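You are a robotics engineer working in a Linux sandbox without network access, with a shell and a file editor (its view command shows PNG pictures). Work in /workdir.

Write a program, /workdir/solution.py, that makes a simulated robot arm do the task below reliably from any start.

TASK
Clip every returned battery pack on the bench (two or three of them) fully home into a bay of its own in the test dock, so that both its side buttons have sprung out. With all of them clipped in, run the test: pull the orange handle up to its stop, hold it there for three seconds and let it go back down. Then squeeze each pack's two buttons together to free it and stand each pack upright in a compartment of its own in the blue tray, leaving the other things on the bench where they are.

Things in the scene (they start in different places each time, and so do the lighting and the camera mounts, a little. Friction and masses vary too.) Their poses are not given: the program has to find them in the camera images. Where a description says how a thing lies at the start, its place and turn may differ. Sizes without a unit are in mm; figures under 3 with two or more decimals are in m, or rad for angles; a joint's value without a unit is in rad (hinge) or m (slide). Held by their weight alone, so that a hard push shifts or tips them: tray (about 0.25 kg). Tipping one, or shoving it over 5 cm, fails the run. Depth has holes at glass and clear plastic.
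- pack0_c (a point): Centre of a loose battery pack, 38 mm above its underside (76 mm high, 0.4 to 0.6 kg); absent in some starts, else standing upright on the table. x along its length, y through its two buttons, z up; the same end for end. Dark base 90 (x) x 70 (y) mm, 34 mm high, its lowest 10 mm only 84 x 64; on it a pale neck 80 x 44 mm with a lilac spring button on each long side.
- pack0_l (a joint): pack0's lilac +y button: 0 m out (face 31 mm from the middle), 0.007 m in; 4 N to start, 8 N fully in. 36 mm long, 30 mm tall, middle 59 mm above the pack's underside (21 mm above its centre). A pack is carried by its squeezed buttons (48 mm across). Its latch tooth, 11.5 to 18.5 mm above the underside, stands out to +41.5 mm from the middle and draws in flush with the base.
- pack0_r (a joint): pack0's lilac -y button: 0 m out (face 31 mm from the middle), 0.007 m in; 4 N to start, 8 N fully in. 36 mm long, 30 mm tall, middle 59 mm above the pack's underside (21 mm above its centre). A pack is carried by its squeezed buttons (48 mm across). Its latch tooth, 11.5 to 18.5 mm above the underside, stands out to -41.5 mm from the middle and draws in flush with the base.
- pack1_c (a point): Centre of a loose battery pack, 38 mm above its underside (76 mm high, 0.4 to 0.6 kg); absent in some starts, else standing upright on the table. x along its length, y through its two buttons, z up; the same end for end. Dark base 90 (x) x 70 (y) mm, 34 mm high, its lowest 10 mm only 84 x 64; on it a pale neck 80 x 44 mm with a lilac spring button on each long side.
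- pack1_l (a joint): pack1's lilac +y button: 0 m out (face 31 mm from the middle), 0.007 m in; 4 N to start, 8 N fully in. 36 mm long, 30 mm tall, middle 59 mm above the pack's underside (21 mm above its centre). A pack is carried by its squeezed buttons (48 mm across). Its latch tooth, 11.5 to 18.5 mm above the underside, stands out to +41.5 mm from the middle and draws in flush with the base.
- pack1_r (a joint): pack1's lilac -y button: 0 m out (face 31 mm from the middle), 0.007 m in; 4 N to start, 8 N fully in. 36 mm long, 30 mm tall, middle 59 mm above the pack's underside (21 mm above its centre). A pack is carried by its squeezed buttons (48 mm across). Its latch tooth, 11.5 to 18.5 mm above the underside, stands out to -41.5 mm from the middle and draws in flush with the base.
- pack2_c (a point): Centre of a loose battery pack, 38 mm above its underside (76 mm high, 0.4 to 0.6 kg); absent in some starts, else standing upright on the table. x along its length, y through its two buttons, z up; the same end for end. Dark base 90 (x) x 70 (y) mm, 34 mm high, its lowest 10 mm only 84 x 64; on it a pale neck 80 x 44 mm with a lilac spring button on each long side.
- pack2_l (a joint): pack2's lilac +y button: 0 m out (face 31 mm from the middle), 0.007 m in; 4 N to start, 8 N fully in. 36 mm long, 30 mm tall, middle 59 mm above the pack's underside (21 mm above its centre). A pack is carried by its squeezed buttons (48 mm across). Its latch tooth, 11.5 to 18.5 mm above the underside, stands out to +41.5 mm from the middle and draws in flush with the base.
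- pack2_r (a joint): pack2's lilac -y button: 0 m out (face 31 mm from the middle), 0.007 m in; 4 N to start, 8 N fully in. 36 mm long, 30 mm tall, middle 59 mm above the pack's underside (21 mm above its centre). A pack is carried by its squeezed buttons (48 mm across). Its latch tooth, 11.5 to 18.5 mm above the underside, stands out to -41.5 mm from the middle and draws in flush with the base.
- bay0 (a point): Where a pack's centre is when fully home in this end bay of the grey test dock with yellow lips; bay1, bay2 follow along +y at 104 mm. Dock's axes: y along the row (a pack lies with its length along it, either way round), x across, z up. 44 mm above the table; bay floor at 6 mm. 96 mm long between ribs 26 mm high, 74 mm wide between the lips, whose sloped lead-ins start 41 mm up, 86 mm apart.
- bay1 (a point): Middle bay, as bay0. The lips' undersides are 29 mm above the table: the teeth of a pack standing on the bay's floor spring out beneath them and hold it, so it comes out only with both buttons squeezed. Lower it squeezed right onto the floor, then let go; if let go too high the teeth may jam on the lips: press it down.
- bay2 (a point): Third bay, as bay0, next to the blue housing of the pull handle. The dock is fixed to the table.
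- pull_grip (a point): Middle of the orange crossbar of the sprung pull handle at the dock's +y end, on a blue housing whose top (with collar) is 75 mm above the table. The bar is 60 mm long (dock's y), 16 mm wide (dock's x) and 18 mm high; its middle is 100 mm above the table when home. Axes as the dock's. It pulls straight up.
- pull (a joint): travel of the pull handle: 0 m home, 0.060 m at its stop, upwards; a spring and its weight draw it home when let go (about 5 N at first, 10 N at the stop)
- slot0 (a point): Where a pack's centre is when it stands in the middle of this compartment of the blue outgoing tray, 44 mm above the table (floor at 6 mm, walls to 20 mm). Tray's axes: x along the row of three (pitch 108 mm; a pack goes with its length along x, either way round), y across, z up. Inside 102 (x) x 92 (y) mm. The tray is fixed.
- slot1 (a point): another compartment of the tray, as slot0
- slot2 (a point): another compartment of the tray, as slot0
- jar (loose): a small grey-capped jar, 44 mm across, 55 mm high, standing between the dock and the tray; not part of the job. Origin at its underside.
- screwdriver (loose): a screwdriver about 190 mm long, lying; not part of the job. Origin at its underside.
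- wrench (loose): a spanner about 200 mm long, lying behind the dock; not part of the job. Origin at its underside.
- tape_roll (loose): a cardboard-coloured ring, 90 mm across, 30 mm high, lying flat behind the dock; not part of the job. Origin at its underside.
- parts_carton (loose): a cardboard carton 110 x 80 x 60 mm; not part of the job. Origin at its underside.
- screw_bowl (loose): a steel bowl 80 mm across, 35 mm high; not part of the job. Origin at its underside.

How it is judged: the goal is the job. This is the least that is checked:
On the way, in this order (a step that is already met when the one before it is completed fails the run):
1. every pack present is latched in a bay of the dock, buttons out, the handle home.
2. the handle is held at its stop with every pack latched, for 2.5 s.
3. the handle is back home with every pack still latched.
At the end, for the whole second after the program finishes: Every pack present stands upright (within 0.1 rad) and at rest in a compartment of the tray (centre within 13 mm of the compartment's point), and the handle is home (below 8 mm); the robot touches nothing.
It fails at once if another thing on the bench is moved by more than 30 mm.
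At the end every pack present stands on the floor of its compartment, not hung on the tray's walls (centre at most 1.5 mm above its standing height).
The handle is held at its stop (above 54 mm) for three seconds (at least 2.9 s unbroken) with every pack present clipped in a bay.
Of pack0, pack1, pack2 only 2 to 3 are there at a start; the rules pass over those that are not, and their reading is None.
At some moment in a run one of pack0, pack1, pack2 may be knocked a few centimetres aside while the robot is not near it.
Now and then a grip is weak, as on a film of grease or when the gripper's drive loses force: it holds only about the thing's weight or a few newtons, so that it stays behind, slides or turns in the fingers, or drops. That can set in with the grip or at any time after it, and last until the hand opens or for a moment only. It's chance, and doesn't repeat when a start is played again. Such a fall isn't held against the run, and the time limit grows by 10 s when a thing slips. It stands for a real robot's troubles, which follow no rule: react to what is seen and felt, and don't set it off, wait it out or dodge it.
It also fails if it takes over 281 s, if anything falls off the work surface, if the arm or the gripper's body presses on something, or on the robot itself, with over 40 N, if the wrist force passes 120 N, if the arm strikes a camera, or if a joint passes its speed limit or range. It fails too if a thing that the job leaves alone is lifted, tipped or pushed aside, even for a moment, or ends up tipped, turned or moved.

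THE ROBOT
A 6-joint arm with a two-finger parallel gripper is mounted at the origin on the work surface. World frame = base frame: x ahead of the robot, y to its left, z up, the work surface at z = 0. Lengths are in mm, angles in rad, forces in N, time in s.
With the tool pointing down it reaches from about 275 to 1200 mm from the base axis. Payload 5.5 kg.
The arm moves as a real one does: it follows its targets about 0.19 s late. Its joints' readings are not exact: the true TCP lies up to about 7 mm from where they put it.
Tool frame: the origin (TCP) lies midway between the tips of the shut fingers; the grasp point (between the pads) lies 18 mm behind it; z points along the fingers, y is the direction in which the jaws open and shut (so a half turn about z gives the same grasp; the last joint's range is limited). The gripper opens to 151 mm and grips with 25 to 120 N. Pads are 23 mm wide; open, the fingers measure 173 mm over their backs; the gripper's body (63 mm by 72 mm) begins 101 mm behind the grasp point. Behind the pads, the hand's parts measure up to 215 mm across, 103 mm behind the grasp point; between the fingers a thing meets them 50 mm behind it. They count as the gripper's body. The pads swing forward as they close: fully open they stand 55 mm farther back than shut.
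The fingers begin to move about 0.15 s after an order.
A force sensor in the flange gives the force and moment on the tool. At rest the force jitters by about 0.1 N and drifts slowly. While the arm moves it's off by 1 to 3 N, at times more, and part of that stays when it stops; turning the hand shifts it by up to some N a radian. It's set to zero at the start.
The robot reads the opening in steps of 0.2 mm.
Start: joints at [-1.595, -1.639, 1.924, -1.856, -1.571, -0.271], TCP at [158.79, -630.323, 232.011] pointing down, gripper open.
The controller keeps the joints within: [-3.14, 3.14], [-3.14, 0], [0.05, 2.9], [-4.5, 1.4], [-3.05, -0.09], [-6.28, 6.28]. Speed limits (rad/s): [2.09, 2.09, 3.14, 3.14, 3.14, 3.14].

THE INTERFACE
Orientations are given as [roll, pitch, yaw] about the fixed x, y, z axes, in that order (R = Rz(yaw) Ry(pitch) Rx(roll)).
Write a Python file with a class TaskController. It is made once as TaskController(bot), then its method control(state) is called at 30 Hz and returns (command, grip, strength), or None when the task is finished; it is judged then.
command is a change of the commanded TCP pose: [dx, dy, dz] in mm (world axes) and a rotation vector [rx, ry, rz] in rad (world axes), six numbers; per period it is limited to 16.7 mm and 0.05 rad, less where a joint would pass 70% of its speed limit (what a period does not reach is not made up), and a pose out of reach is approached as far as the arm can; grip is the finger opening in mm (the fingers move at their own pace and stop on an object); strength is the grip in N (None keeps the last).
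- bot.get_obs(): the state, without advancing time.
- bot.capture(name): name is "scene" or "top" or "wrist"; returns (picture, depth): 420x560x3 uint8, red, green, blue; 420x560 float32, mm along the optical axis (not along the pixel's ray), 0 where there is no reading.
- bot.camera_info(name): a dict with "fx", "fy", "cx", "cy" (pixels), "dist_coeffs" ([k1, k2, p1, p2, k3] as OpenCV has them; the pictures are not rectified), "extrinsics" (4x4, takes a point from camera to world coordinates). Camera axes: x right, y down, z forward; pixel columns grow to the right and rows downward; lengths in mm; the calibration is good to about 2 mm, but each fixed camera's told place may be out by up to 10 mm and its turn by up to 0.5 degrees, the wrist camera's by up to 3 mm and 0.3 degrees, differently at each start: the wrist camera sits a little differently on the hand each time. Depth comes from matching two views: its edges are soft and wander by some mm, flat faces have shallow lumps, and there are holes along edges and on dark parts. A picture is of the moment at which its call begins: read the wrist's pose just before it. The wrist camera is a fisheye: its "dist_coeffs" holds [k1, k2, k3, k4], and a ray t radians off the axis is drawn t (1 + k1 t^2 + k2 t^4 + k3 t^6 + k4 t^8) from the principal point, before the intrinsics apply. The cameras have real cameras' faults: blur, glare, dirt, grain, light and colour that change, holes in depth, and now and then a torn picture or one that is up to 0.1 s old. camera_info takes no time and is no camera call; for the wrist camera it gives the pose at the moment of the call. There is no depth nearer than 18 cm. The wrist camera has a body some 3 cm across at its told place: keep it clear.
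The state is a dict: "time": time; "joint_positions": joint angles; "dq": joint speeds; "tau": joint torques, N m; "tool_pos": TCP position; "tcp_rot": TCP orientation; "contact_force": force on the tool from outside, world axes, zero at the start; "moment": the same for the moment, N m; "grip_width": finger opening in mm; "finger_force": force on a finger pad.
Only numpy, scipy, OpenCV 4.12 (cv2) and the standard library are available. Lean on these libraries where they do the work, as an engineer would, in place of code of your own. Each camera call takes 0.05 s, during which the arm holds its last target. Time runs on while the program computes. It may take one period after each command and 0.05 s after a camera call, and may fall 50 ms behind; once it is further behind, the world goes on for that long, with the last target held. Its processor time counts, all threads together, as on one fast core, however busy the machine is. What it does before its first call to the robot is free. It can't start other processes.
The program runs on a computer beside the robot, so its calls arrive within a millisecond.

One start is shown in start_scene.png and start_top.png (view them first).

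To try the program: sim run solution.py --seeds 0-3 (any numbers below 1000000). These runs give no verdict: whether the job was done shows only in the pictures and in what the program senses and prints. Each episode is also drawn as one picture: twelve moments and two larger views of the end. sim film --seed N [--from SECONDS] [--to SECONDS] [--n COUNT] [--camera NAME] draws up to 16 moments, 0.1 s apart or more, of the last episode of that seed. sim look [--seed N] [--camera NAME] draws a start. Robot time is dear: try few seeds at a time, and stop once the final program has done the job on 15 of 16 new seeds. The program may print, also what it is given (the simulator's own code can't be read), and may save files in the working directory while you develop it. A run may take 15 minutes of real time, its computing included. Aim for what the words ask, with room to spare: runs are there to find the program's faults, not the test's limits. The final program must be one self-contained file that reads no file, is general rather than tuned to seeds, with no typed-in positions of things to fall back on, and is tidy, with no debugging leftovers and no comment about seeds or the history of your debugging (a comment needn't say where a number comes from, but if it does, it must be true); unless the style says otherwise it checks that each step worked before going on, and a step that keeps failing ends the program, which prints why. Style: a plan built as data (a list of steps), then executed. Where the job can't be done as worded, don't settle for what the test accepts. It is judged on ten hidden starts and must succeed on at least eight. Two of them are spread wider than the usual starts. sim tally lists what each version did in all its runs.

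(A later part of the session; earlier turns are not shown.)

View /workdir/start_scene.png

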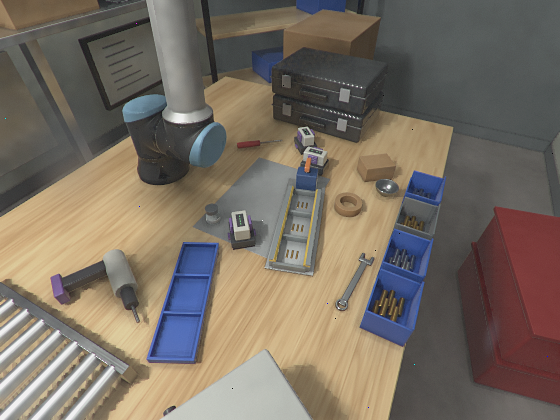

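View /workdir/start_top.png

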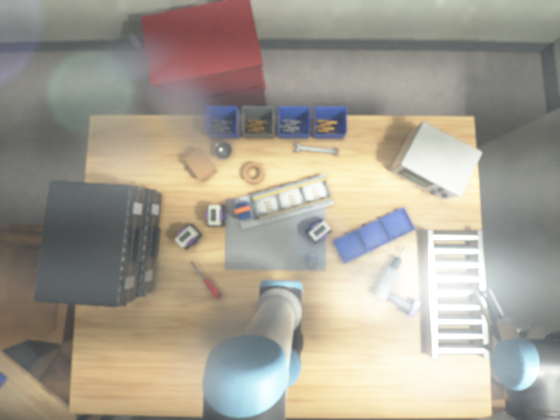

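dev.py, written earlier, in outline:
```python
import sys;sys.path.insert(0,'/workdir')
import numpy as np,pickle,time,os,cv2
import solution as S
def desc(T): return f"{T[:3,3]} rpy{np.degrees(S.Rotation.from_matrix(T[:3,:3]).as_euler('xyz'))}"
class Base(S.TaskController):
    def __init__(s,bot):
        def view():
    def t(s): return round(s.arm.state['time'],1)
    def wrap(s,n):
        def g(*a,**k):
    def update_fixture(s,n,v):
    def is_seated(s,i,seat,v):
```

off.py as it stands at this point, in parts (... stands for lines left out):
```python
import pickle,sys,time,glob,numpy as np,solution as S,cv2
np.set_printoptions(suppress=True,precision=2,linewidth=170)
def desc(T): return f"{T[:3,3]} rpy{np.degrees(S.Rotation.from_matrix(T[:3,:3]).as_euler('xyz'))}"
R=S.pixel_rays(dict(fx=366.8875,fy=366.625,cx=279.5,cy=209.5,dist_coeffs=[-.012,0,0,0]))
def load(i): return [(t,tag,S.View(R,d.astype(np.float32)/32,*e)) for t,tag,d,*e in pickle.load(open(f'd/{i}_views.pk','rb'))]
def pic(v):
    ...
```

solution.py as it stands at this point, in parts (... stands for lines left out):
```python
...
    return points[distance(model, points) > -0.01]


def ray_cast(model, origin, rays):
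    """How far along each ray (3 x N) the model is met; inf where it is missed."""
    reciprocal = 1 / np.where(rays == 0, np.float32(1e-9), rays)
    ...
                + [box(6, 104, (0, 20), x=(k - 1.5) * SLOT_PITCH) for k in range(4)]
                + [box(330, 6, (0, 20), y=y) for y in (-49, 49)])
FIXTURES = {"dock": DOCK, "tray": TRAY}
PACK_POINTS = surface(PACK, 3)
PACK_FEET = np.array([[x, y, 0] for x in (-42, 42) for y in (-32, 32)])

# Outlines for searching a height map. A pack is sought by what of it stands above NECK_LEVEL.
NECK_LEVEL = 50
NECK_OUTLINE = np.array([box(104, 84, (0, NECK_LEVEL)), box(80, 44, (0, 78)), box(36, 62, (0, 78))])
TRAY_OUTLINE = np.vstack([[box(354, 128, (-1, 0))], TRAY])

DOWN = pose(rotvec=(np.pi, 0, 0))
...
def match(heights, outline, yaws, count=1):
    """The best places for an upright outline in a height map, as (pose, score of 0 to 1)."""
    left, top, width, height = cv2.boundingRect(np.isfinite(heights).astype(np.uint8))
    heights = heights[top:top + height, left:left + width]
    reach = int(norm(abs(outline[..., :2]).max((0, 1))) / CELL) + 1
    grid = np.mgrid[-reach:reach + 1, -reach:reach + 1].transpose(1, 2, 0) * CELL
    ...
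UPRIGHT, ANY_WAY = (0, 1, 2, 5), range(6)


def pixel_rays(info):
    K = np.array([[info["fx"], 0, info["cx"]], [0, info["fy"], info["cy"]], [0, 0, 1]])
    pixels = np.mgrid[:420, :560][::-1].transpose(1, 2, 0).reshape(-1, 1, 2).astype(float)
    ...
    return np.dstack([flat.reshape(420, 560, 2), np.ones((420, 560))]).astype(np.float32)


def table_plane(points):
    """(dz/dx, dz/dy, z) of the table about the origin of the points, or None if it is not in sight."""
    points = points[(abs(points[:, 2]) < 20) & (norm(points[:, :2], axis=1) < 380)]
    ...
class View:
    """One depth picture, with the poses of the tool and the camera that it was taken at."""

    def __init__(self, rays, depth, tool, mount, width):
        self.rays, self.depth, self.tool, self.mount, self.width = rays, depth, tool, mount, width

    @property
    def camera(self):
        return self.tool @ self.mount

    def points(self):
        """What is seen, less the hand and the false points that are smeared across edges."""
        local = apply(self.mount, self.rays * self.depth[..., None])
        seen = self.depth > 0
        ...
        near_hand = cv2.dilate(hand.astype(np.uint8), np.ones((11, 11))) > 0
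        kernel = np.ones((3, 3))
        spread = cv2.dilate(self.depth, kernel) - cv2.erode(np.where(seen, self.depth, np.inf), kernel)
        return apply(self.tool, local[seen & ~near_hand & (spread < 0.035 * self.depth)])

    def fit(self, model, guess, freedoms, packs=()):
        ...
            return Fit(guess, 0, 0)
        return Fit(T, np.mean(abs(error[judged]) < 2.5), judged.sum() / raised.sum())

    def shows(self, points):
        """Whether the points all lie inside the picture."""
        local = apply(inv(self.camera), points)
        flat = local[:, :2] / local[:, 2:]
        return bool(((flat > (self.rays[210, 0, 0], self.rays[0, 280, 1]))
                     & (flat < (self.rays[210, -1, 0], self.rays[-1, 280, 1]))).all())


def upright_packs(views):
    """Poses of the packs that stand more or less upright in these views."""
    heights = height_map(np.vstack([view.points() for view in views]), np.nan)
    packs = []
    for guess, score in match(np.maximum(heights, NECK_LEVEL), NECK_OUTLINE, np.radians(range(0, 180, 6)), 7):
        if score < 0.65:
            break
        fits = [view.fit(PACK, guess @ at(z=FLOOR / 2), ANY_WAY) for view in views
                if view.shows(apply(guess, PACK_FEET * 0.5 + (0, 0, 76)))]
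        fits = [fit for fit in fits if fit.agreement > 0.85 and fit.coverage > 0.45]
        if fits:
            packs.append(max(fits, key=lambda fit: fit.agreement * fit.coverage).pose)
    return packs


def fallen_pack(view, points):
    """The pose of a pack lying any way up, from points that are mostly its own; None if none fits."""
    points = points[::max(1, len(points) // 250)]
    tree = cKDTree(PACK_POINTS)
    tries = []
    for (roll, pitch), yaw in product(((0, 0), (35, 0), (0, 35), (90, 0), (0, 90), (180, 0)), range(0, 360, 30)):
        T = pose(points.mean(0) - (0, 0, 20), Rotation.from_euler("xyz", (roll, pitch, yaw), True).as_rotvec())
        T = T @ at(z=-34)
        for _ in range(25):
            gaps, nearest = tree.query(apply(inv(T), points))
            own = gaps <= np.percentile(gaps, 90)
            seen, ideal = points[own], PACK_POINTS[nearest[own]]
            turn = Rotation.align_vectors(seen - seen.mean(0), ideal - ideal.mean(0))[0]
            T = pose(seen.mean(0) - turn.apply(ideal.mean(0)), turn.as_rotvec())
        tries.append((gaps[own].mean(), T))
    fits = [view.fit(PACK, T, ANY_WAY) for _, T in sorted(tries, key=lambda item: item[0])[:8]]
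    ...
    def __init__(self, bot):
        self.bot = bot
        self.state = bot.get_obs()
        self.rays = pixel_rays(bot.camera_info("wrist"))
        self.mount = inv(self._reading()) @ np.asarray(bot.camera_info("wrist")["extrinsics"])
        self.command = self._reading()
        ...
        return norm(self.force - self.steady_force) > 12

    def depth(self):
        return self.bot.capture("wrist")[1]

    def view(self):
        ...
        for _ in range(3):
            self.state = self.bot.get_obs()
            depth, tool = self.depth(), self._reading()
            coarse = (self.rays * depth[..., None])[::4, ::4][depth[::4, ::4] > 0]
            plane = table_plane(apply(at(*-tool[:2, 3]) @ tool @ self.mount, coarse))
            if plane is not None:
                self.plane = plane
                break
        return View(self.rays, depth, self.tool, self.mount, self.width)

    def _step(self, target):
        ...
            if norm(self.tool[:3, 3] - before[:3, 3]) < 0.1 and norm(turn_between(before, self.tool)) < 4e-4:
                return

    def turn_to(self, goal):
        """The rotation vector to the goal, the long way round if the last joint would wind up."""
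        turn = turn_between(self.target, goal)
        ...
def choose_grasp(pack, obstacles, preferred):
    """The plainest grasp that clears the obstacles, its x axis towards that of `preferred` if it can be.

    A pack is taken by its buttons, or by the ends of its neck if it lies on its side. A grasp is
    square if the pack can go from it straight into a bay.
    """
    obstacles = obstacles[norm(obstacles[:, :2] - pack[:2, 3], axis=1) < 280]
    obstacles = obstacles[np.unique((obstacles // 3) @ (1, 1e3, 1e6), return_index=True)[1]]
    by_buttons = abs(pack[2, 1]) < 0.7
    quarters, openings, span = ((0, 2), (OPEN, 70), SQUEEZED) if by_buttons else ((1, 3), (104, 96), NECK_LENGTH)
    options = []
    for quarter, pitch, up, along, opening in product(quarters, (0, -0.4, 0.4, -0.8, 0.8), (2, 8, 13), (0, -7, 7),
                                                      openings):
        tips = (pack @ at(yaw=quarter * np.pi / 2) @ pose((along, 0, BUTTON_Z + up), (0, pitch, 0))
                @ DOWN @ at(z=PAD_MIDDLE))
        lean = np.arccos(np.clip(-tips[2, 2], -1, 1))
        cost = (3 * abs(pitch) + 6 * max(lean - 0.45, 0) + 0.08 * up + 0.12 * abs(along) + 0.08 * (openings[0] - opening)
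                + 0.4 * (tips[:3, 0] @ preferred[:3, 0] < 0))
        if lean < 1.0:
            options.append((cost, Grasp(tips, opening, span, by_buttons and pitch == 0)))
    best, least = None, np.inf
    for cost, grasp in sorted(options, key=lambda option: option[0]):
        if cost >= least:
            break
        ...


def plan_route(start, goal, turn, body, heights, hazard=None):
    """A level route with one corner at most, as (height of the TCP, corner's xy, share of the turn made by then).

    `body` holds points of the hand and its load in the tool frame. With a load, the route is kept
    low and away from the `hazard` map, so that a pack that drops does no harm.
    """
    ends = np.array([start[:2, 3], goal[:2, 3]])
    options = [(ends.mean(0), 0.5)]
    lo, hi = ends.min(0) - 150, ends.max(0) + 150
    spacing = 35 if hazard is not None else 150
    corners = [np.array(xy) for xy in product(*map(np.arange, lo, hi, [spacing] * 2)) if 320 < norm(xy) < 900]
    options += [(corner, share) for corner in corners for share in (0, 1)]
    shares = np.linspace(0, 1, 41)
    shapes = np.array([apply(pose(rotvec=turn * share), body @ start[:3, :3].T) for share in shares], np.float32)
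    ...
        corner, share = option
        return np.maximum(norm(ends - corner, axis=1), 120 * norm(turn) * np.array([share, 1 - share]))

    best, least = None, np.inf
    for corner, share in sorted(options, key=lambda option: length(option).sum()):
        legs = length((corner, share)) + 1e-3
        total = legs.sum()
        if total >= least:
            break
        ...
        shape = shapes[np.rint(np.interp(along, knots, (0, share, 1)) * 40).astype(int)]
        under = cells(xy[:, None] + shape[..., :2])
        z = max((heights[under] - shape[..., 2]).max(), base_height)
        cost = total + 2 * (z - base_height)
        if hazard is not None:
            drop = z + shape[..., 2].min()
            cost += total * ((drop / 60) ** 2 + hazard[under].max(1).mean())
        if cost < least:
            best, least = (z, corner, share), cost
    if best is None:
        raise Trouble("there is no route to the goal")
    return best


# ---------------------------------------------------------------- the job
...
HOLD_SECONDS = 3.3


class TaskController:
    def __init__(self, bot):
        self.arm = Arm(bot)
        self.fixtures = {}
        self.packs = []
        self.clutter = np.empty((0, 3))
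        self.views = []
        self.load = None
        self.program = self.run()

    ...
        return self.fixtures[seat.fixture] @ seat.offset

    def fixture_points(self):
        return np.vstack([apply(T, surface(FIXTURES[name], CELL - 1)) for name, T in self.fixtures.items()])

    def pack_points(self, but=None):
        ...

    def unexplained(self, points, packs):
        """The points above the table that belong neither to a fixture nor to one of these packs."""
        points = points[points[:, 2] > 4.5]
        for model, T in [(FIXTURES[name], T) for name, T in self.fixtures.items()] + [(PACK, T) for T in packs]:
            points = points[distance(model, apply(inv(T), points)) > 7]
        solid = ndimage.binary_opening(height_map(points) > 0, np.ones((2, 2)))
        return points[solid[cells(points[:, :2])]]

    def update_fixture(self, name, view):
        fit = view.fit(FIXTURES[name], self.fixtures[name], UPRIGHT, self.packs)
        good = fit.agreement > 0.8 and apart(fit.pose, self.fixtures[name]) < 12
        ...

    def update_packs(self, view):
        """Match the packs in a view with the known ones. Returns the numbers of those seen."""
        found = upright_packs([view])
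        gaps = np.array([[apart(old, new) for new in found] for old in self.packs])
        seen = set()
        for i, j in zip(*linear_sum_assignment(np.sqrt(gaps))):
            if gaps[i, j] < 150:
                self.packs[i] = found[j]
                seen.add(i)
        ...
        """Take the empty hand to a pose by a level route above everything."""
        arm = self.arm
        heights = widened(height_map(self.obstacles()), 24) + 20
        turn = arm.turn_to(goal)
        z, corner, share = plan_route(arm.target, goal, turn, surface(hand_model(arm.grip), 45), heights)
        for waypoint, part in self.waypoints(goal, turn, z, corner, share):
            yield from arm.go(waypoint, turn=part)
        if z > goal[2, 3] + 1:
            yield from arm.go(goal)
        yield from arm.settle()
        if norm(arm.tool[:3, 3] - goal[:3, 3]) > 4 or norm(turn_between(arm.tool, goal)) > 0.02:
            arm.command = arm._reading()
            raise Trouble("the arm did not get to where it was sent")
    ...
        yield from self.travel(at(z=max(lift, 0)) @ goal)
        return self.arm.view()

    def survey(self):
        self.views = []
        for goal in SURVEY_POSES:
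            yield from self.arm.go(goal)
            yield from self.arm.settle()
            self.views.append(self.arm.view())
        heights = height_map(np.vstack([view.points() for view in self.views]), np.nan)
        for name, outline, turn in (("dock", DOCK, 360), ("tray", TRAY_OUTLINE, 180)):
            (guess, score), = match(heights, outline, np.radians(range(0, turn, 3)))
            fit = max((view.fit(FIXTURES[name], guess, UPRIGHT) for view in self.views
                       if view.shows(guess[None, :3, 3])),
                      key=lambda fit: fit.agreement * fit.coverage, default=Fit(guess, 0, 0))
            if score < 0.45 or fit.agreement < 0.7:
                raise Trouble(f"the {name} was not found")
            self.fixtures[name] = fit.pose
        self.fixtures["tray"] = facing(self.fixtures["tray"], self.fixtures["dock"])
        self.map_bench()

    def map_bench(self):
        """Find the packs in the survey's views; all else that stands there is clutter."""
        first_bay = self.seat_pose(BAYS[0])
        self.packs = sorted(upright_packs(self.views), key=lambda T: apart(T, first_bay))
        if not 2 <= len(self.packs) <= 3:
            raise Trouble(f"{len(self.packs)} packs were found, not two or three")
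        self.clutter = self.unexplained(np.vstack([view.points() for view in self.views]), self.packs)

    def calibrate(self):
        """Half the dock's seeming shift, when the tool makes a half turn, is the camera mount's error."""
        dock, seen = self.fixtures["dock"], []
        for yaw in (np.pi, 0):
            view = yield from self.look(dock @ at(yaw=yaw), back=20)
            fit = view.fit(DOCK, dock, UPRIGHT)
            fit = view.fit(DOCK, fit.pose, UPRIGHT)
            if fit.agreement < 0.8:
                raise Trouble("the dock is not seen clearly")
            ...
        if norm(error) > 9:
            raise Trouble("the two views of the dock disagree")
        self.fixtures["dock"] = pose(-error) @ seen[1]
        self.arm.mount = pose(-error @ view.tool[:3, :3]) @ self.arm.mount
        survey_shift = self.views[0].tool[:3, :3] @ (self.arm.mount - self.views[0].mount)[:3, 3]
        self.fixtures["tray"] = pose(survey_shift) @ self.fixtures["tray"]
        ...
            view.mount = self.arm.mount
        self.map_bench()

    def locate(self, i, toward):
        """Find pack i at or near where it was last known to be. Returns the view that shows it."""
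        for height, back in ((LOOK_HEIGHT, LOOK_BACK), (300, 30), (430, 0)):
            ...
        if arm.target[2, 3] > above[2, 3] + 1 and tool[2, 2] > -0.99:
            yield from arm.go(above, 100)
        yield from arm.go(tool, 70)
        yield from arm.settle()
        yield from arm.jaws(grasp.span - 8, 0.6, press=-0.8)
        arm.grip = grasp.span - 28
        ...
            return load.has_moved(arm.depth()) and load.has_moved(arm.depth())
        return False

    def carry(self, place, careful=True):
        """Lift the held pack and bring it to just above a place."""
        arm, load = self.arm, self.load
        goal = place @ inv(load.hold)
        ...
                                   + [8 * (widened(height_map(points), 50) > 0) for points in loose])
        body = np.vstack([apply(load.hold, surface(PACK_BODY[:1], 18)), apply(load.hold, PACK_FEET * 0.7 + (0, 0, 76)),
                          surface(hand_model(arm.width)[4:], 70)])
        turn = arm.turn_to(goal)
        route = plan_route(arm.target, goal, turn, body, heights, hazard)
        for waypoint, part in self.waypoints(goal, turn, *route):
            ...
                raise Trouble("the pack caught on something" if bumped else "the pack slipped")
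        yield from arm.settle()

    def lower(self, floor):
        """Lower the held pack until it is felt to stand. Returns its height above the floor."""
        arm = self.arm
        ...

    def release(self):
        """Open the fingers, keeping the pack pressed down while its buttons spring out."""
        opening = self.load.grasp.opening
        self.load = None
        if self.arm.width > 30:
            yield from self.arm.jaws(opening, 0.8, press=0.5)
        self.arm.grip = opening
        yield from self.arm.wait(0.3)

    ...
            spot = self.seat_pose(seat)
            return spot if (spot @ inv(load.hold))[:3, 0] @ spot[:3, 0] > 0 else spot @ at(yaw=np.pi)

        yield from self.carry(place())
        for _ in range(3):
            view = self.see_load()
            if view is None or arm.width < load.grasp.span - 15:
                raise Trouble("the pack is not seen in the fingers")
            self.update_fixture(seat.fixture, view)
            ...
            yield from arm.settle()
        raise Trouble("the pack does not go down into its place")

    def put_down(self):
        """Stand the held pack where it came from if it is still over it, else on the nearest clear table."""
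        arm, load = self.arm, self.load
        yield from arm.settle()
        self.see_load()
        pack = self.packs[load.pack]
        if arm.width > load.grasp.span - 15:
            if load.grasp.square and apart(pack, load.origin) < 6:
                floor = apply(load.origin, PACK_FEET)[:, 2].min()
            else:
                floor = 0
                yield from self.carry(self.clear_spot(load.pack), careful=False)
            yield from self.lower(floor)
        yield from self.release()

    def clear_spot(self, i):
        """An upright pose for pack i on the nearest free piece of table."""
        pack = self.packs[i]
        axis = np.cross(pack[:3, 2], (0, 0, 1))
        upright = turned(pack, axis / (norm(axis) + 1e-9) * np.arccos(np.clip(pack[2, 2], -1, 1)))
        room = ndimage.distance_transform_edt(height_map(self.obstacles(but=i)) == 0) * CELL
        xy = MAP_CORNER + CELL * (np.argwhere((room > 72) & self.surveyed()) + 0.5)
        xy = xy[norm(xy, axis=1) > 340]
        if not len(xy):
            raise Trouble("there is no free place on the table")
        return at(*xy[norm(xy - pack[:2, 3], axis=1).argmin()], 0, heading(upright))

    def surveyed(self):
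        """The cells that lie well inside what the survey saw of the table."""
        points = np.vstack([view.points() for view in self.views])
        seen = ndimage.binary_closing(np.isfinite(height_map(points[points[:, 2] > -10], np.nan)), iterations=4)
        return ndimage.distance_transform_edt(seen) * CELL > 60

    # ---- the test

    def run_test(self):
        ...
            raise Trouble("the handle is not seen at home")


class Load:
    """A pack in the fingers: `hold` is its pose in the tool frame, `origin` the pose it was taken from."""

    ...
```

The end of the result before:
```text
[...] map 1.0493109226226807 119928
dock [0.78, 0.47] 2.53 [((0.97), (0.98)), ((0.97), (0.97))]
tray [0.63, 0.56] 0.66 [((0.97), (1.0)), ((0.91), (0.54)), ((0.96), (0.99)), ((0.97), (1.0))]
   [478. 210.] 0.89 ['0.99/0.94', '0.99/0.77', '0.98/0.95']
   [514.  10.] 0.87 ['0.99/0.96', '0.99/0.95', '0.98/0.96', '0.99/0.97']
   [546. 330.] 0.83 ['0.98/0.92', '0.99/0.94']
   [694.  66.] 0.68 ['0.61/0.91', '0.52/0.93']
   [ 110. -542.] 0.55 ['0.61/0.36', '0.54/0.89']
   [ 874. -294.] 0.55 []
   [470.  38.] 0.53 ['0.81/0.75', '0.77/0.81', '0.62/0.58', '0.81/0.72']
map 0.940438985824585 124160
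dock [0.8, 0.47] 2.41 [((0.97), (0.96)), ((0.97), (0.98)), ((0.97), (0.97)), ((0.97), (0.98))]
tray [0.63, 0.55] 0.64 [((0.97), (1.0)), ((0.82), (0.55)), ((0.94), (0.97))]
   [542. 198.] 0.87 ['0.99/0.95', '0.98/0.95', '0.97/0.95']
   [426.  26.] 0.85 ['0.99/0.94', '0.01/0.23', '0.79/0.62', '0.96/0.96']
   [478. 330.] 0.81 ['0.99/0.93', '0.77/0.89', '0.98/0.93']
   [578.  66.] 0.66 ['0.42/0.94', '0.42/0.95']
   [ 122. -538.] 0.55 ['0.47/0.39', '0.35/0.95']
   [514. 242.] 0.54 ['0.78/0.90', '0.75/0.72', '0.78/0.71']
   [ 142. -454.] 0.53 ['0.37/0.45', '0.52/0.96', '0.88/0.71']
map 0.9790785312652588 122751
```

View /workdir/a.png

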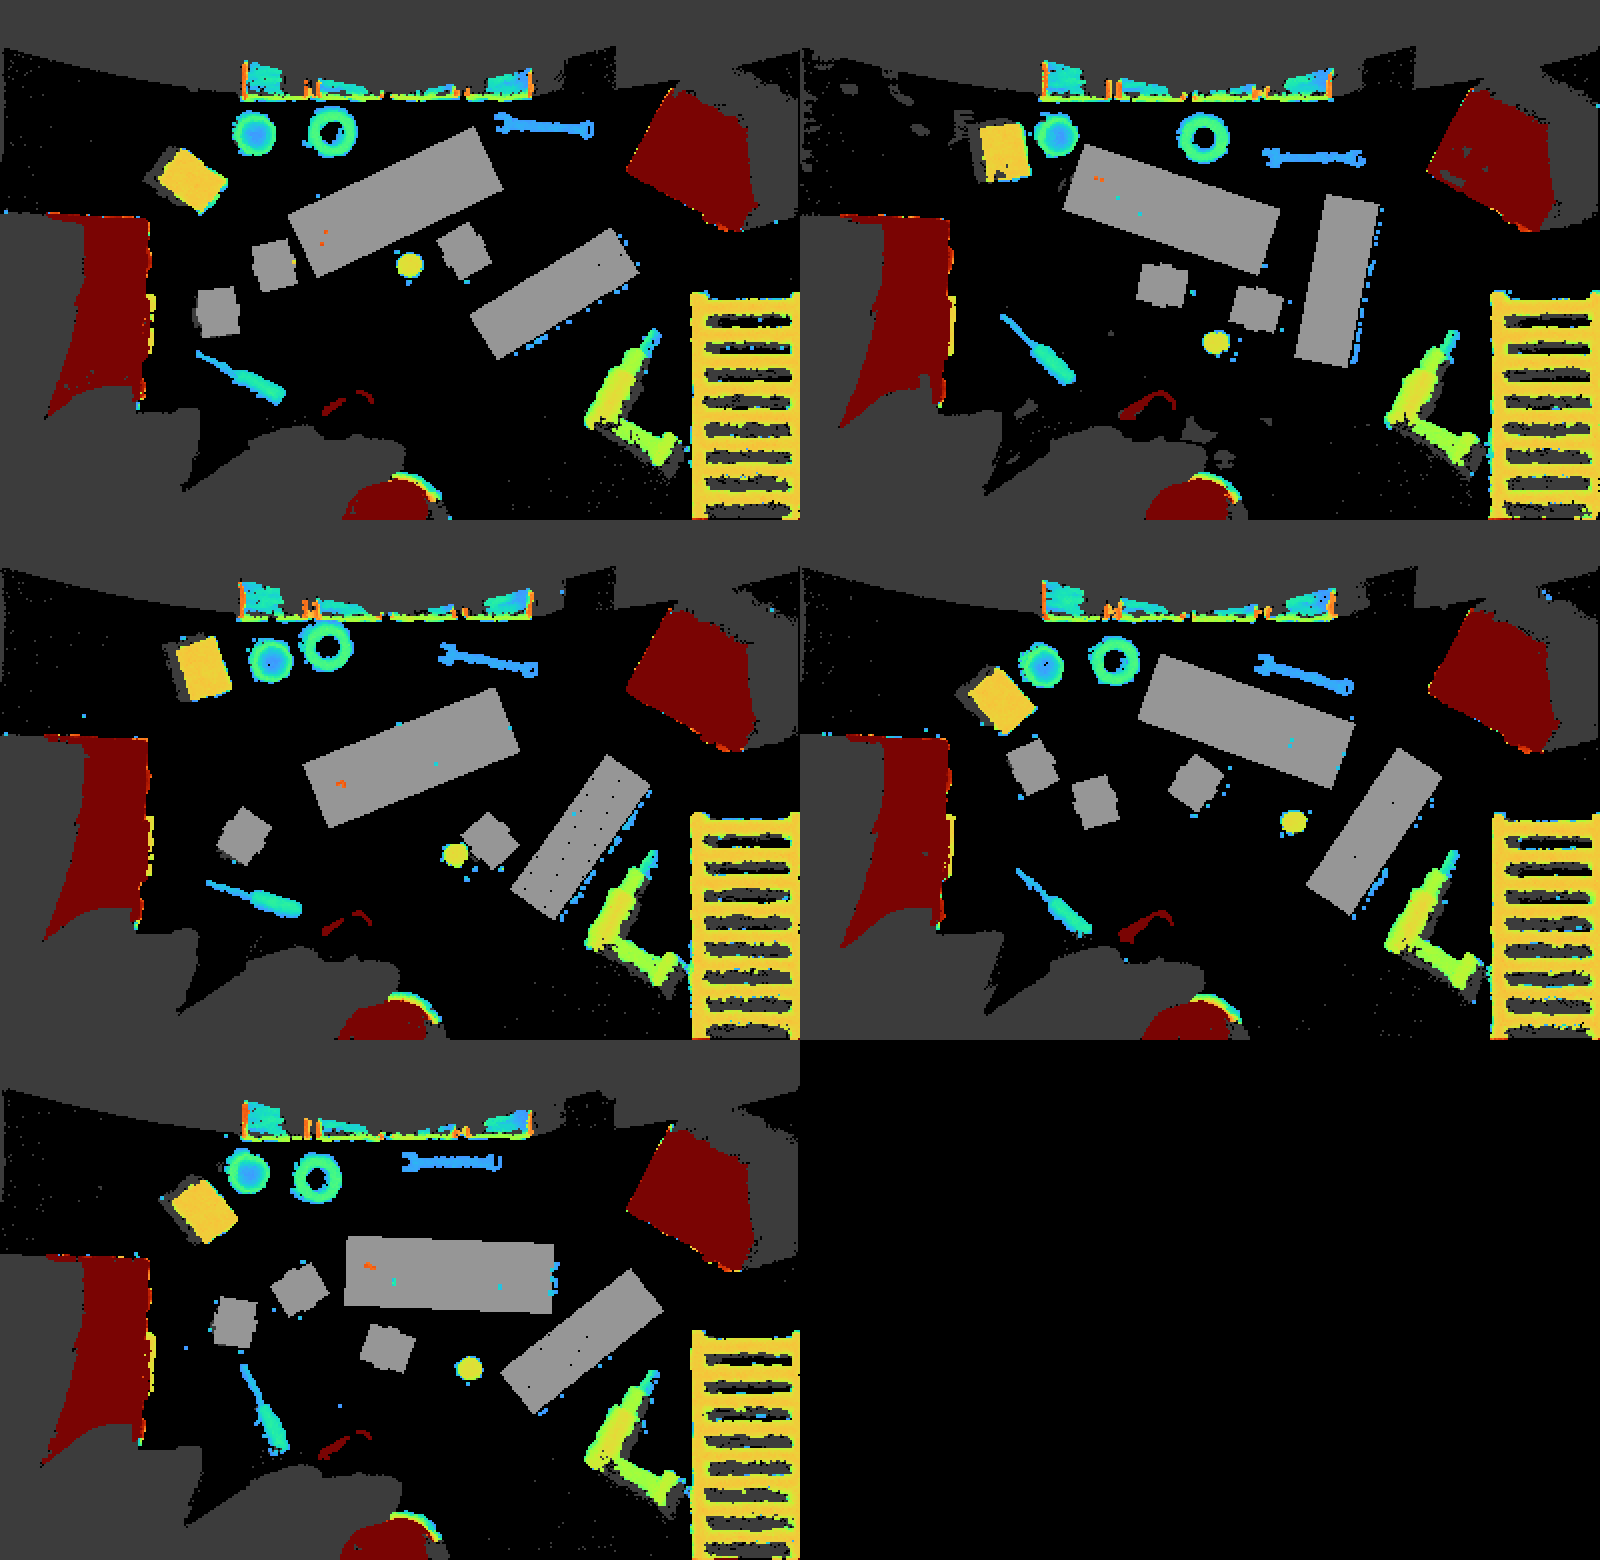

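```bash
cd /workdir; python3 - <<'E'
s=open('solution.py').read()
def rep(a,b,n=1):
    global s
    assert s.count(a)==n,(s.count(a),a)
    s=s.replace(a,b)
def block(a,b,new):
    global s
    i=s.index(a);j=s.index(b,i);s=s[:i]+new+s[j:]
rep('''def ray_cast(''','''def thinned(points, spacing=3):
    return points[np.unique((points // spacing) @ (1, 1e3, 1e6), return_index=True)[1]]


def ray_cast(''')
rep('''PACK_POINTS = surface''','''FIXTURE_POINTS = {name: surface(model, 2.5) for name, model in FIXTURES.items()}
PACK_POINTS = surface''')
rep('''# Outlines for searching a height map. A pack is sought by what of it stands above NECK_LEVEL.''','''# Outlines for searching a height map. A pack is sought by what of it stands above NECK_LEVEL.
# The tray's thin walls look lower than they are in blurred depth.''')
rep("np.vstack([[box(354, 128, (-1, 0))], TRAY])","np.vstack([[box(354, 128, (-1, 0))], np.minimum(TRAY, (np.inf, np.inf, 17))])")
rep("    heights = heights[top:top + height, left:left + width]","    heights = heights[top:top + height + 1, left:left + width + 1]")
block("def pixel_rays(info):","def table_plane",'''class Lens:
    def __init__(self, info):
        self.K = np.array([[info["fx"], 0, info["cx"]], [0, info["fy"], info["cy"]], [0, 0, 1]])
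        self.distortion = np.asarray(info["dist_coeffs"], float)
        pixels = np.mgrid[:420, :560][::-1].transpose(1, 2, 0).reshape(-1, 1, 2).astype(float)
        flat = cv2.fisheye.undistortPoints(pixels, self.K, self.distortion).reshape(420, 560, 2)
        self.rays = np.dstack([flat, np.ones((420, 560))]).astype(np.float32)

    def pixels(self, points):
        """(rows, columns) of points in the camera frame, and which of them lie inside the picture."""
        flat = points[:, None, :2] / np.maximum(points[:, None, 2:], 1)
        pixels = np.rint(cv2.fisheye.distortPoints(flat, self.K, self.distortion)[:, 0, ::-1]).astype(int)
        inside = ((pixels >= 0) & (pixels < (420, 560))).all(1) & (points[:, 2] > 1)
        return tuple((pixels * inside[:, None]).T), inside


''')
rep('''    def __init__(self, rays, depth, tool, mount, width):
        self.rays, self.depth, self.tool, self.mount, self.width = rays, depth, tool, mount, width
''','''    def __init__(self, lens, depth, tool, mount, width):
        self.lens, self.rays, self.depth = lens, lens.rays, depth
        self.tool, self.mount, self.width = tool, mount, width
''')
rep('''        """What is seen, less the hand and the false points that are smeared across edges."""''','''        """What is seen, less the robot itself and the false points that are smeared across edges."""''')
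rep('''        return apply(self.tool, local[seen & ~near_hand & (spread < 0.035 * self.depth)])''','''        points = apply(self.tool, local[seen & ~near_hand & (spread < 0.035 * self.depth)])
        return points[(norm(points[:, :2], axis=1) > 320) | (points[:, 2] < 130)]''')
block("    def shows(self, points):","def fallen_pack",'''    def shows(self, points):
        return self.lens.pixels(apply(inv(self.camera), points))[1].all()

    def still_there(self, points):
        """Points seen earlier, less those that this view sees through."""
        if not len(points):
            return points
        local = apply(inv(self.camera), points)
        pixels, inside = self.lens.pixels(local)
        nearest = cv2.erode(cv2.medianBlur(self.depth, 3), np.ones((7, 7)))
        return points[~inside | (nearest[pixels] < local[:, 2] + 12)]


def merged_points(views):
    points = np.empty((0, 3))
    for view in views:
        points = np.vstack([view.still_there(points), view.points()])
    return points


def upright_packs(views, points):
    """Poses of the packs that stand more or less upright among the points of these views."""
    heights = np.maximum(height_map(points, np.nan), NECK_LEVEL)
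    packs = []
    for guess, score in match(heights, NECK_OUTLINE, np.radians(range(0, 180, 6)), 6):
        if score < 0.6:
            break
        fits = [view.fit(PACK, guess @ at(z=FLOOR / 2), ANY_WAY) for view in views
                if view.shows(apply(guess, PACK_FEET * 0.5 + (0, 0, 76)))]
        fits = [fit for fit in fits if fit.agreement > 0.88 and fit.coverage > 0.45 and fit.pose[2, 3] > -5
                and fit.pose[2, 2] > 0.9 and all(apart(fit.pose, other) > 66 for other in packs)]
        if fits:
            packs.append(max(fits, key=lambda fit: fit.agreement * fit.coverage).pose)
    return packs


''')
rep('self.rays = pixel_rays(bot.camera_info("wrist"))','self.lens = Lens(bot.camera_info("wrist"))')
rep("coarse = (self.rays * depth","coarse = (self.lens.rays * depth")
rep("View(self.rays, depth,","View(self.lens, depth,")
rep('''        return self.bot.capture("wrist")[1]''','''        return np.asarray(self.bot.capture("wrist")[1], np.float32)''')
rep('''    def turn_to(self, goal):''','''    def arrive(self):
        """Settle after a free move, and make sure that the arm did follow."""
        yield from self.settle()
        if norm((self.tool - self.target)[:3, 3]) > 4 or norm(turn_between(self.tool, self.target)) > 0.02:
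            self.command = self._reading()
            raise Trouble("the arm did not get to where it was sent")

    def turn_to(self, goal):''')
block("        yield from arm.settle()\n        if norm(arm.tool[:3, 3] - goal","    def look(",'''        yield from arm.arrive()

''')
rep('''        z, corner, share = plan_route(arm.target, goal, turn, surface(hand_model(arm.grip), 45), heights)
        for waypoint, part in self.waypoints(goal, turn, z, corner, share):
            yield from arm.go(waypoint, turn=part)
        if z > goal[2, 3] + 1:
            yield from arm.go(goal)
''','''        for waypoint, turn in plan_route(arm.target, goal, arm.turn_to(goal), surface(hand_model(arm.grip), 45), heights):
            yield from arm.go(waypoint, turn=turn)
        if arm.target[2, 3] > goal[2, 3] + 1:
            yield from arm.go(goal)
''')
rep('''+ 20
        turn = arm.turn_to(goal)
''','''+ 20
''')
rep('''    """A level route with one corner at most, as (height of the TCP, corner's xy, share of the turn made by then).
''','''    """A lift, then a level route with one corner at most, ending above the goal: a list of (pose, turn to it).
''')
rep("    options = [(ends.mean(0), 0.5)]","    straight = (ends.mean(0), 0.5)")
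rep("    options += [(corner, share) for corner in corners for share in (0, 1)]","    options = [straight] + list(product(corners, (0, 1)))")
rep('''    for corner, share in sorted(options, key=lambda option: length(option).sum()):
        legs = length((corner, share)) + 1e-3
''','''    for option in sorted(options, key=lambda option: length(option).sum()):
        corner, share = option
        legs = length(option) + 1e-3
''')
rep("        cost = total + 2 * (z - base_height)","        cost = total + 2 * (z - base_height) + 60 * (option is not straight)")
rep('''            best, least = (z, corner, share), cost
    if best is None:
        raise Trouble("there is no route to the goal")
    return best
''','''            best, least = (z, option), cost
    if best is None:
        raise Trouble("there is no route to the goal")
    z, option = best
    raised = at(z=z - start[2, 3]) @ start
    route = [(raised, np.zeros(3))] if z > start[2, 3] + 1 else []
    if option is not straight:
        corner, share = option
        route.append((at(*(corner - ends[0])) @ turned(raised, turn * share), turn * share))
        turn = turn * (1 - share)
    return route + [(at(z=z - goal[2, 3]) @ goal, turn)]
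''')
rep('''    obstacles = obstacles[norm(obstacles[:, :2] - pack[:2, 3], axis=1) < 280]
    obstacles = obstacles[np.unique((obstacles // 3) @ (1, 1e3, 1e6), return_index=True)[1]]
''','''    obstacles = thinned(obstacles[norm(obstacles[:, :2] - pack[:2, 3], axis=1) < 300])
''')
block("    by_buttons = abs(pack[2, 1])","    best, least = None",'''    options = []
    for quarter, pitch, up, along, narrow in product(range(4), (0, -0.4, 0.4, -0.8, 0.8), (2, 8, 13), (0, -7, 7), (0, 1)):
        by_ends = quarter % 2
        tips = (pack @ at(yaw=quarter * np.pi / 2) @ pose((along, 0, BUTTON_Z + up), (0, pitch, 0))
                @ DOWN @ at(z=PAD_MIDDLE))
        lean = np.arccos(np.clip(-tips[2, 2], -1, 1))
        cost = (3 * by_ends + 3 * abs(pitch) + 8 * max(lean - 0.45, 0) + 0.08 * up + 0.12 * abs(along) + 0.5 * narrow
                + 0.4 * (tips[:3, 0] @ preferred[:3, 0] < 0))
        opening, span = (102, NECK_LENGTH) if by_ends else (OPEN, SQUEEZED)
        if lean < 1.0:
            options.append((cost, Grasp(tips, opening - 6 * narrow, span, not by_ends and pitch == 0)))
''')
rep("A pack is taken by its buttons, or by the ends of its neck if it lies on its side. A grasp is\n    square if the pack can go from it straight into a bay.",
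    "A pack is taken by its buttons, or by the ends of its neck where they are out of reach. A grasp\n    is square if the pack can go from it straight into a bay.")
rep("apply(T, surface(FIXTURES[name], CELL - 1))","apply(T, FIXTURE_POINTS[name])")
block("        points = points[points[:, 2] > 4.5]","    def update_fixture",'''        points = thinned(points[points[:, 2] > 4.5])
        for name, T in self.fixtures.items():
            points = points[distance(FIXTURES[name], apply(inv(T), points)) > 11]
        for T in packs:
            points = points[distance(PACK, apply(inv(T), points)) > 7]
        blobs = ndimage.label(height_map(points) > 0)[0]
        return points[np.bincount(blobs.ravel())[blobs[cells(points[:, :2])]] >= 16]

''')
rep('''        found = upright_packs([view])
''','''        found = upright_packs([view], view.points())
        self.clutter = view.still_there(self.clutter)
        for T in found:
            self.clutter = self.clutter[distance(PACK, apply(inv(T), self.clutter)) > 3]
''')
rep("if gaps[i, j] < 150:","if gaps[i, j] < 250:")
block("    def survey(self):","    def calibrate",'''    def survey(self):
        """Find the dock, the tray and the packs; all else that stands on the bench is clutter."""
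        views = []
        for goal in SURVEY_POSES:
            yield from self.arm.go(goal)
            yield from self.arm.arrive()
            views.append(self.arm.view())
        points = merged_points(views)
        heights = height_map(points[points[:, 2] > -10], np.nan)
        for name, outline, turn in (("dock", DOCK, 360), ("tray", TRAY_OUTLINE, 180)):
            fits = [view.fit(FIXTURES[name], guess, UPRIGHT)
                    for guess, _ in match(heights, outline, np.radians(range(0, turn, 4)), 3)
                    for view in views if view.shows(guess[None, :3, 3])]
            fits = [fit for fit in fits if fit.agreement > 0.85 and abs(fit.pose[2, 3]) < 3]
            if not fits:
                raise Trouble(f"the {name} was not found")
            self.fixtures[name] = max(fits, key=lambda fit: fit.agreement + 0.3 * fit.coverage).pose
        self.fixtures["tray"] = facing(self.fixtures["tray"], self.fixtures["dock"])
        self.packs = sorted(upright_packs(views, points), key=lambda T: apart(T, self.seat_pose(BAYS[0])))
        if not 2 <= len(self.packs) <= 3:
            raise Trouble(f"{len(self.packs)} packs were found, not two or three")
        self.clutter = self.unexplained(points, self.packs)
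        seen = ndimage.binary_closing(np.isfinite(heights), iterations=4)
        self.well_seen = ndimage.distance_transform_edt(seen) * CELL > 60

''')
block("        self.arm.mount = pose(-error","    def locate",'''        correction = -error @ view.tool[:3, :3]
        self.arm.mount = pose(correction) @ self.arm.mount
        survey_shift = pose(DOWN[:3, :3] @ correction)
        self.fixtures["tray"] = survey_shift @ self.fixtures["tray"]
        self.packs = [survey_shift @ T for T in self.packs]
        self.clutter = apply(survey_shift, self.clutter)

''')
rep("        self.views = []\n","        self.well_seen = None\n")
rep("self.surveyed())","self.well_seen)")
block("    def surveyed(self):","    # ---- the test","")
rep('''            fit = view.fit(DOCK, dock, UPRIGHT)
            fit = view.fit(DOCK, fit.pose, UPRIGHT)
''','''            fit = view.fit(DOCK, dock, UPRIGHT)
''')
block("        turn = arm.turn_to(goal)\n        route = plan_route","    def lower(",'''        for waypoint, turn in plan_route(arm.target, goal, arm.turn_to(goal), body, heights, hazard):
            speed = 50 if apart(waypoint, arm.target) < 1 else 180
            if not (yield from arm.move(waypoint, speed, 1.0, turn=turn, stop=lambda: arm.bumped() or alarm())):
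                if arm.bumped():
                    yield from arm.relax()
                    raise Trouble("the pack caught on something")
                raise Trouble("the pack slipped")
        yield from arm.settle()

''')
rep('''    def carry(self, place, careful=True):
        """Lift the held pack and bring it to just above a place."""''','''    def dropped(self):
        return self.arm.width < self.load.grasp.span - 15

    def carry(self, place, alarm):
        """Lift the held pack and bring it to just above a place, unless the alarm comes true."""''')
rep("        yield from self.carry(place())\n","        yield from self.carry(place(), self.slipping)\n")
rep("if view is None or arm.width < load.grasp.span - 15:","if view is None or self.dropped():")
block("    def put_down(self):","    def clear_spot",'''    def put_down(self):
        """Stand the held pack where it came from if it is still over it, else on the nearest clear table."""
        load = self.load
        yield from self.arm.settle()
        self.see_load()
        floor = 0
        if load.grasp.square and apart(self.packs[load.pack], load.origin) < 6:
            floor = apply(load.origin, PACK_FEET)[:, 2].min()
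        elif not self.dropped():
            try:
                yield from self.carry(self.clear_spot(load.pack), self.dropped)
            except Trouble as trouble:
                print(f"While putting the pack down: {trouble}")
        if not self.dropped():
            yield from self.lower(floor)
        yield from self.release()

''')
rep('''        opening = self.load.grasp.opening
        self.load = None
        if self.arm.width > 30:
            yield from self.arm.jaws(opening, 0.8, press=0.5)
''','''        opening = self.load.grasp.opening
        if not self.dropped():
            yield from self.arm.jaws(opening, 0.8, press=0.5)
        self.load = None
''')
# move Load above the controller
i=s.index("class Load:");load=s[i:];s=s[:i].rstrip()+"\n"
rep("class TaskController:",load+"\n\nclass TaskController:")
open('solution.py','w').write(s)
E
sed -i 's/R=S.pixel_rays/R=S.Lens/' off.py
cat > inj.py <<'E'
import sys;sys.path.insert(0,'/workdir')
import numpy as np,dev,solution as S
from dev import desc
MODE=open('/workdir/mode').read().split()
class TaskController(dev.Base):
    """Development only: lets go of the first pack in an awkward place, then clips it."""
    def plan(s):
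        return [S.Step(m,s.spoil,(m,)) if k==0 else S.Step('clip',s.transfer,(0,S.BAYS[0])) for m in MODE for k in (0,1)]
    def spoil(s,m):
        arm=s.arm;seat=s.seat_pose(S.BAYS[0])
        yield from s.locate(0,seat)
        g=S.choose_grasp(s.packs[0],s.obstacles(but=0),seat)
        yield from s.pick(0,g)
        no=lambda:False
        if m in('side','end'):
            yield from s.carry(s.free(),no)
            P=arm.target@s.load.hold
            yield from arm.go(S.at(z=75-P[2,3])@arm.target,100)
            ax=arm.target[:3,0 if m=='side' else 1]
            yield from arm.go(S.turned(arm.target,ax*(0.85 if m=='side' else .95)),100)
            yield from arm.go(S.at(z=-35)@arm.target,100)
        else:
            off={'lip':S.at(0,40,0,.2),'rib':S.at(30,0,0),'skew':S.at(10,5,0,.5),'lipin':S.at(104,20,0,.05)}[m]
            yield from s.carry(S.facing(seat@off,s.packs[0]),no)
        yield from arm.settle()
        arm.grip=100;yield from arm.wait(1.0);s.see_load();s.load=None
        yield from s.withdraw();print('SPOILED',m,s.t())
    def free(s):
        room=S.ndimage.distance_transform_edt(S.height_map(s.obstacles(but=0))==0)*4
        xy=S.MAP_CORNER+4*np.argwhere(np.ones(S.MAP_SHAPE));r=np.linalg.norm(xy,axis=1)
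        k=(room.ravel()*s.well_seen.ravel()*(r>400)*(r<650)*(abs(xy[:,1])<300)).argmax()
        return S.at(*xy[k],0,S.heading(s.packs[0]))
E
echo lip rib skew lipin > mode; echo 2 > verbose; sim run inj.py --seeds 5
```

```text
seed 5: ran (110.97 s, 45.69 s of it while the program computed)
  peaks (forces smoothed over 0.04 s; joint_speed as a share of its limit): {'wrist_N': 11.24, 'joint_speed': 0.42}
  printed:
    id 075126
      0.0-7.8 survey dF [-4. -6. -1.] [1. 0. 2.] ['[610.67  88.25  -0.65] rpy[ 0.    0.   99.58]', '[ 486.41 -372.78   -0.08] rpy[  0.     0.   125.34]', '[379.35 260.2   -0.31] rpy[  0.81   0.18 118.9 ]', '[447.21 405.61   0.03] rpy[ 1.31 -0.15 13.16]'] mount [  90.8    11.93 -223.33]
      7.8-18.9 calibrate dF [-2. -4. -2.] [5. 5. 2.] ['[612.8   85.91  -0.43] rpy[ 0.    0.   99.65]', '[ 484.87 -373.45   -0.08] rpy[  0.     0.   125.34]', '[377.81 259.53  -0.31] rpy[  0.81   0.18 118.9 ]', '[445.67 404.93   0.03] rpy[ 1.31 -0.15 13.16]'] mount [  89.26   12.6  -223.33]
      18.9-20.6 locate dF [-1. -1. -1.] [2. 2. 1.] [380.5  260.27  -0.31] rpy[ -0.06  -0.01 119.84]
      20.6-24.6 pick dF [-6. -1. -1.] [ 1.  1. 16.] open 76 sq True hold [-0.62 -0.09 41.54] rpy[180.    -0.37  -0.  ] w 42.0
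      24.6-29.7 carry dF [-3. -2. -4.] [0. 1. 0.] hold [-0.62 -0.09 41.54] rpy[180.    -0.37  -0.  ] z 52
      31.0-32.1 withdraw dF [-0. -1. -2.] [1. 0. 1.] 
    SPOILED lip 32.1
    40.9 s, clip: the pack is nowhere to be seen
      40.9-40.9 withdraw dF [0 0 0] [0 0 0] 
      40.9-40.9 recover dF [0 0 0] [0 0 0] 
    54.0 s, clip: the pack is nowhere to be seen
      54.0-54.0 withdraw dF [0 0 0] [0 0 0] 
      54.0-54.0 recover dF [0 0 0] [0 0 0] 
    67.4 s, clip: the pack is nowhere to be seen
      67.4-67.4 withdraw dF [0 0 0] [0 0 0] 
      67.4-67.4 recover dF [0 0 0] [0 0 0] 
    80.7 s, clip: the pack is nowhere to be seen
      80.7-80.7 withdraw dF [0 0 0] [0 0 0] 
      80.7-80.7 recover dF [0 0 0] [0 0 0] 
    93.8 s, clip: the pack is nowhere to be seen
      93.8-93.8 withdraw dF [0 0 0] [0 0 0] 
      93.8-93.8 recover dF [0 0 0] [0 0 0] 
    106.7 s, clip: the pack is nowhere to be seen
    Stopping: could not clip in 6 tries.
seed 5 drawn, picture: /workdir/pics/film_18_5.png
1 run
```

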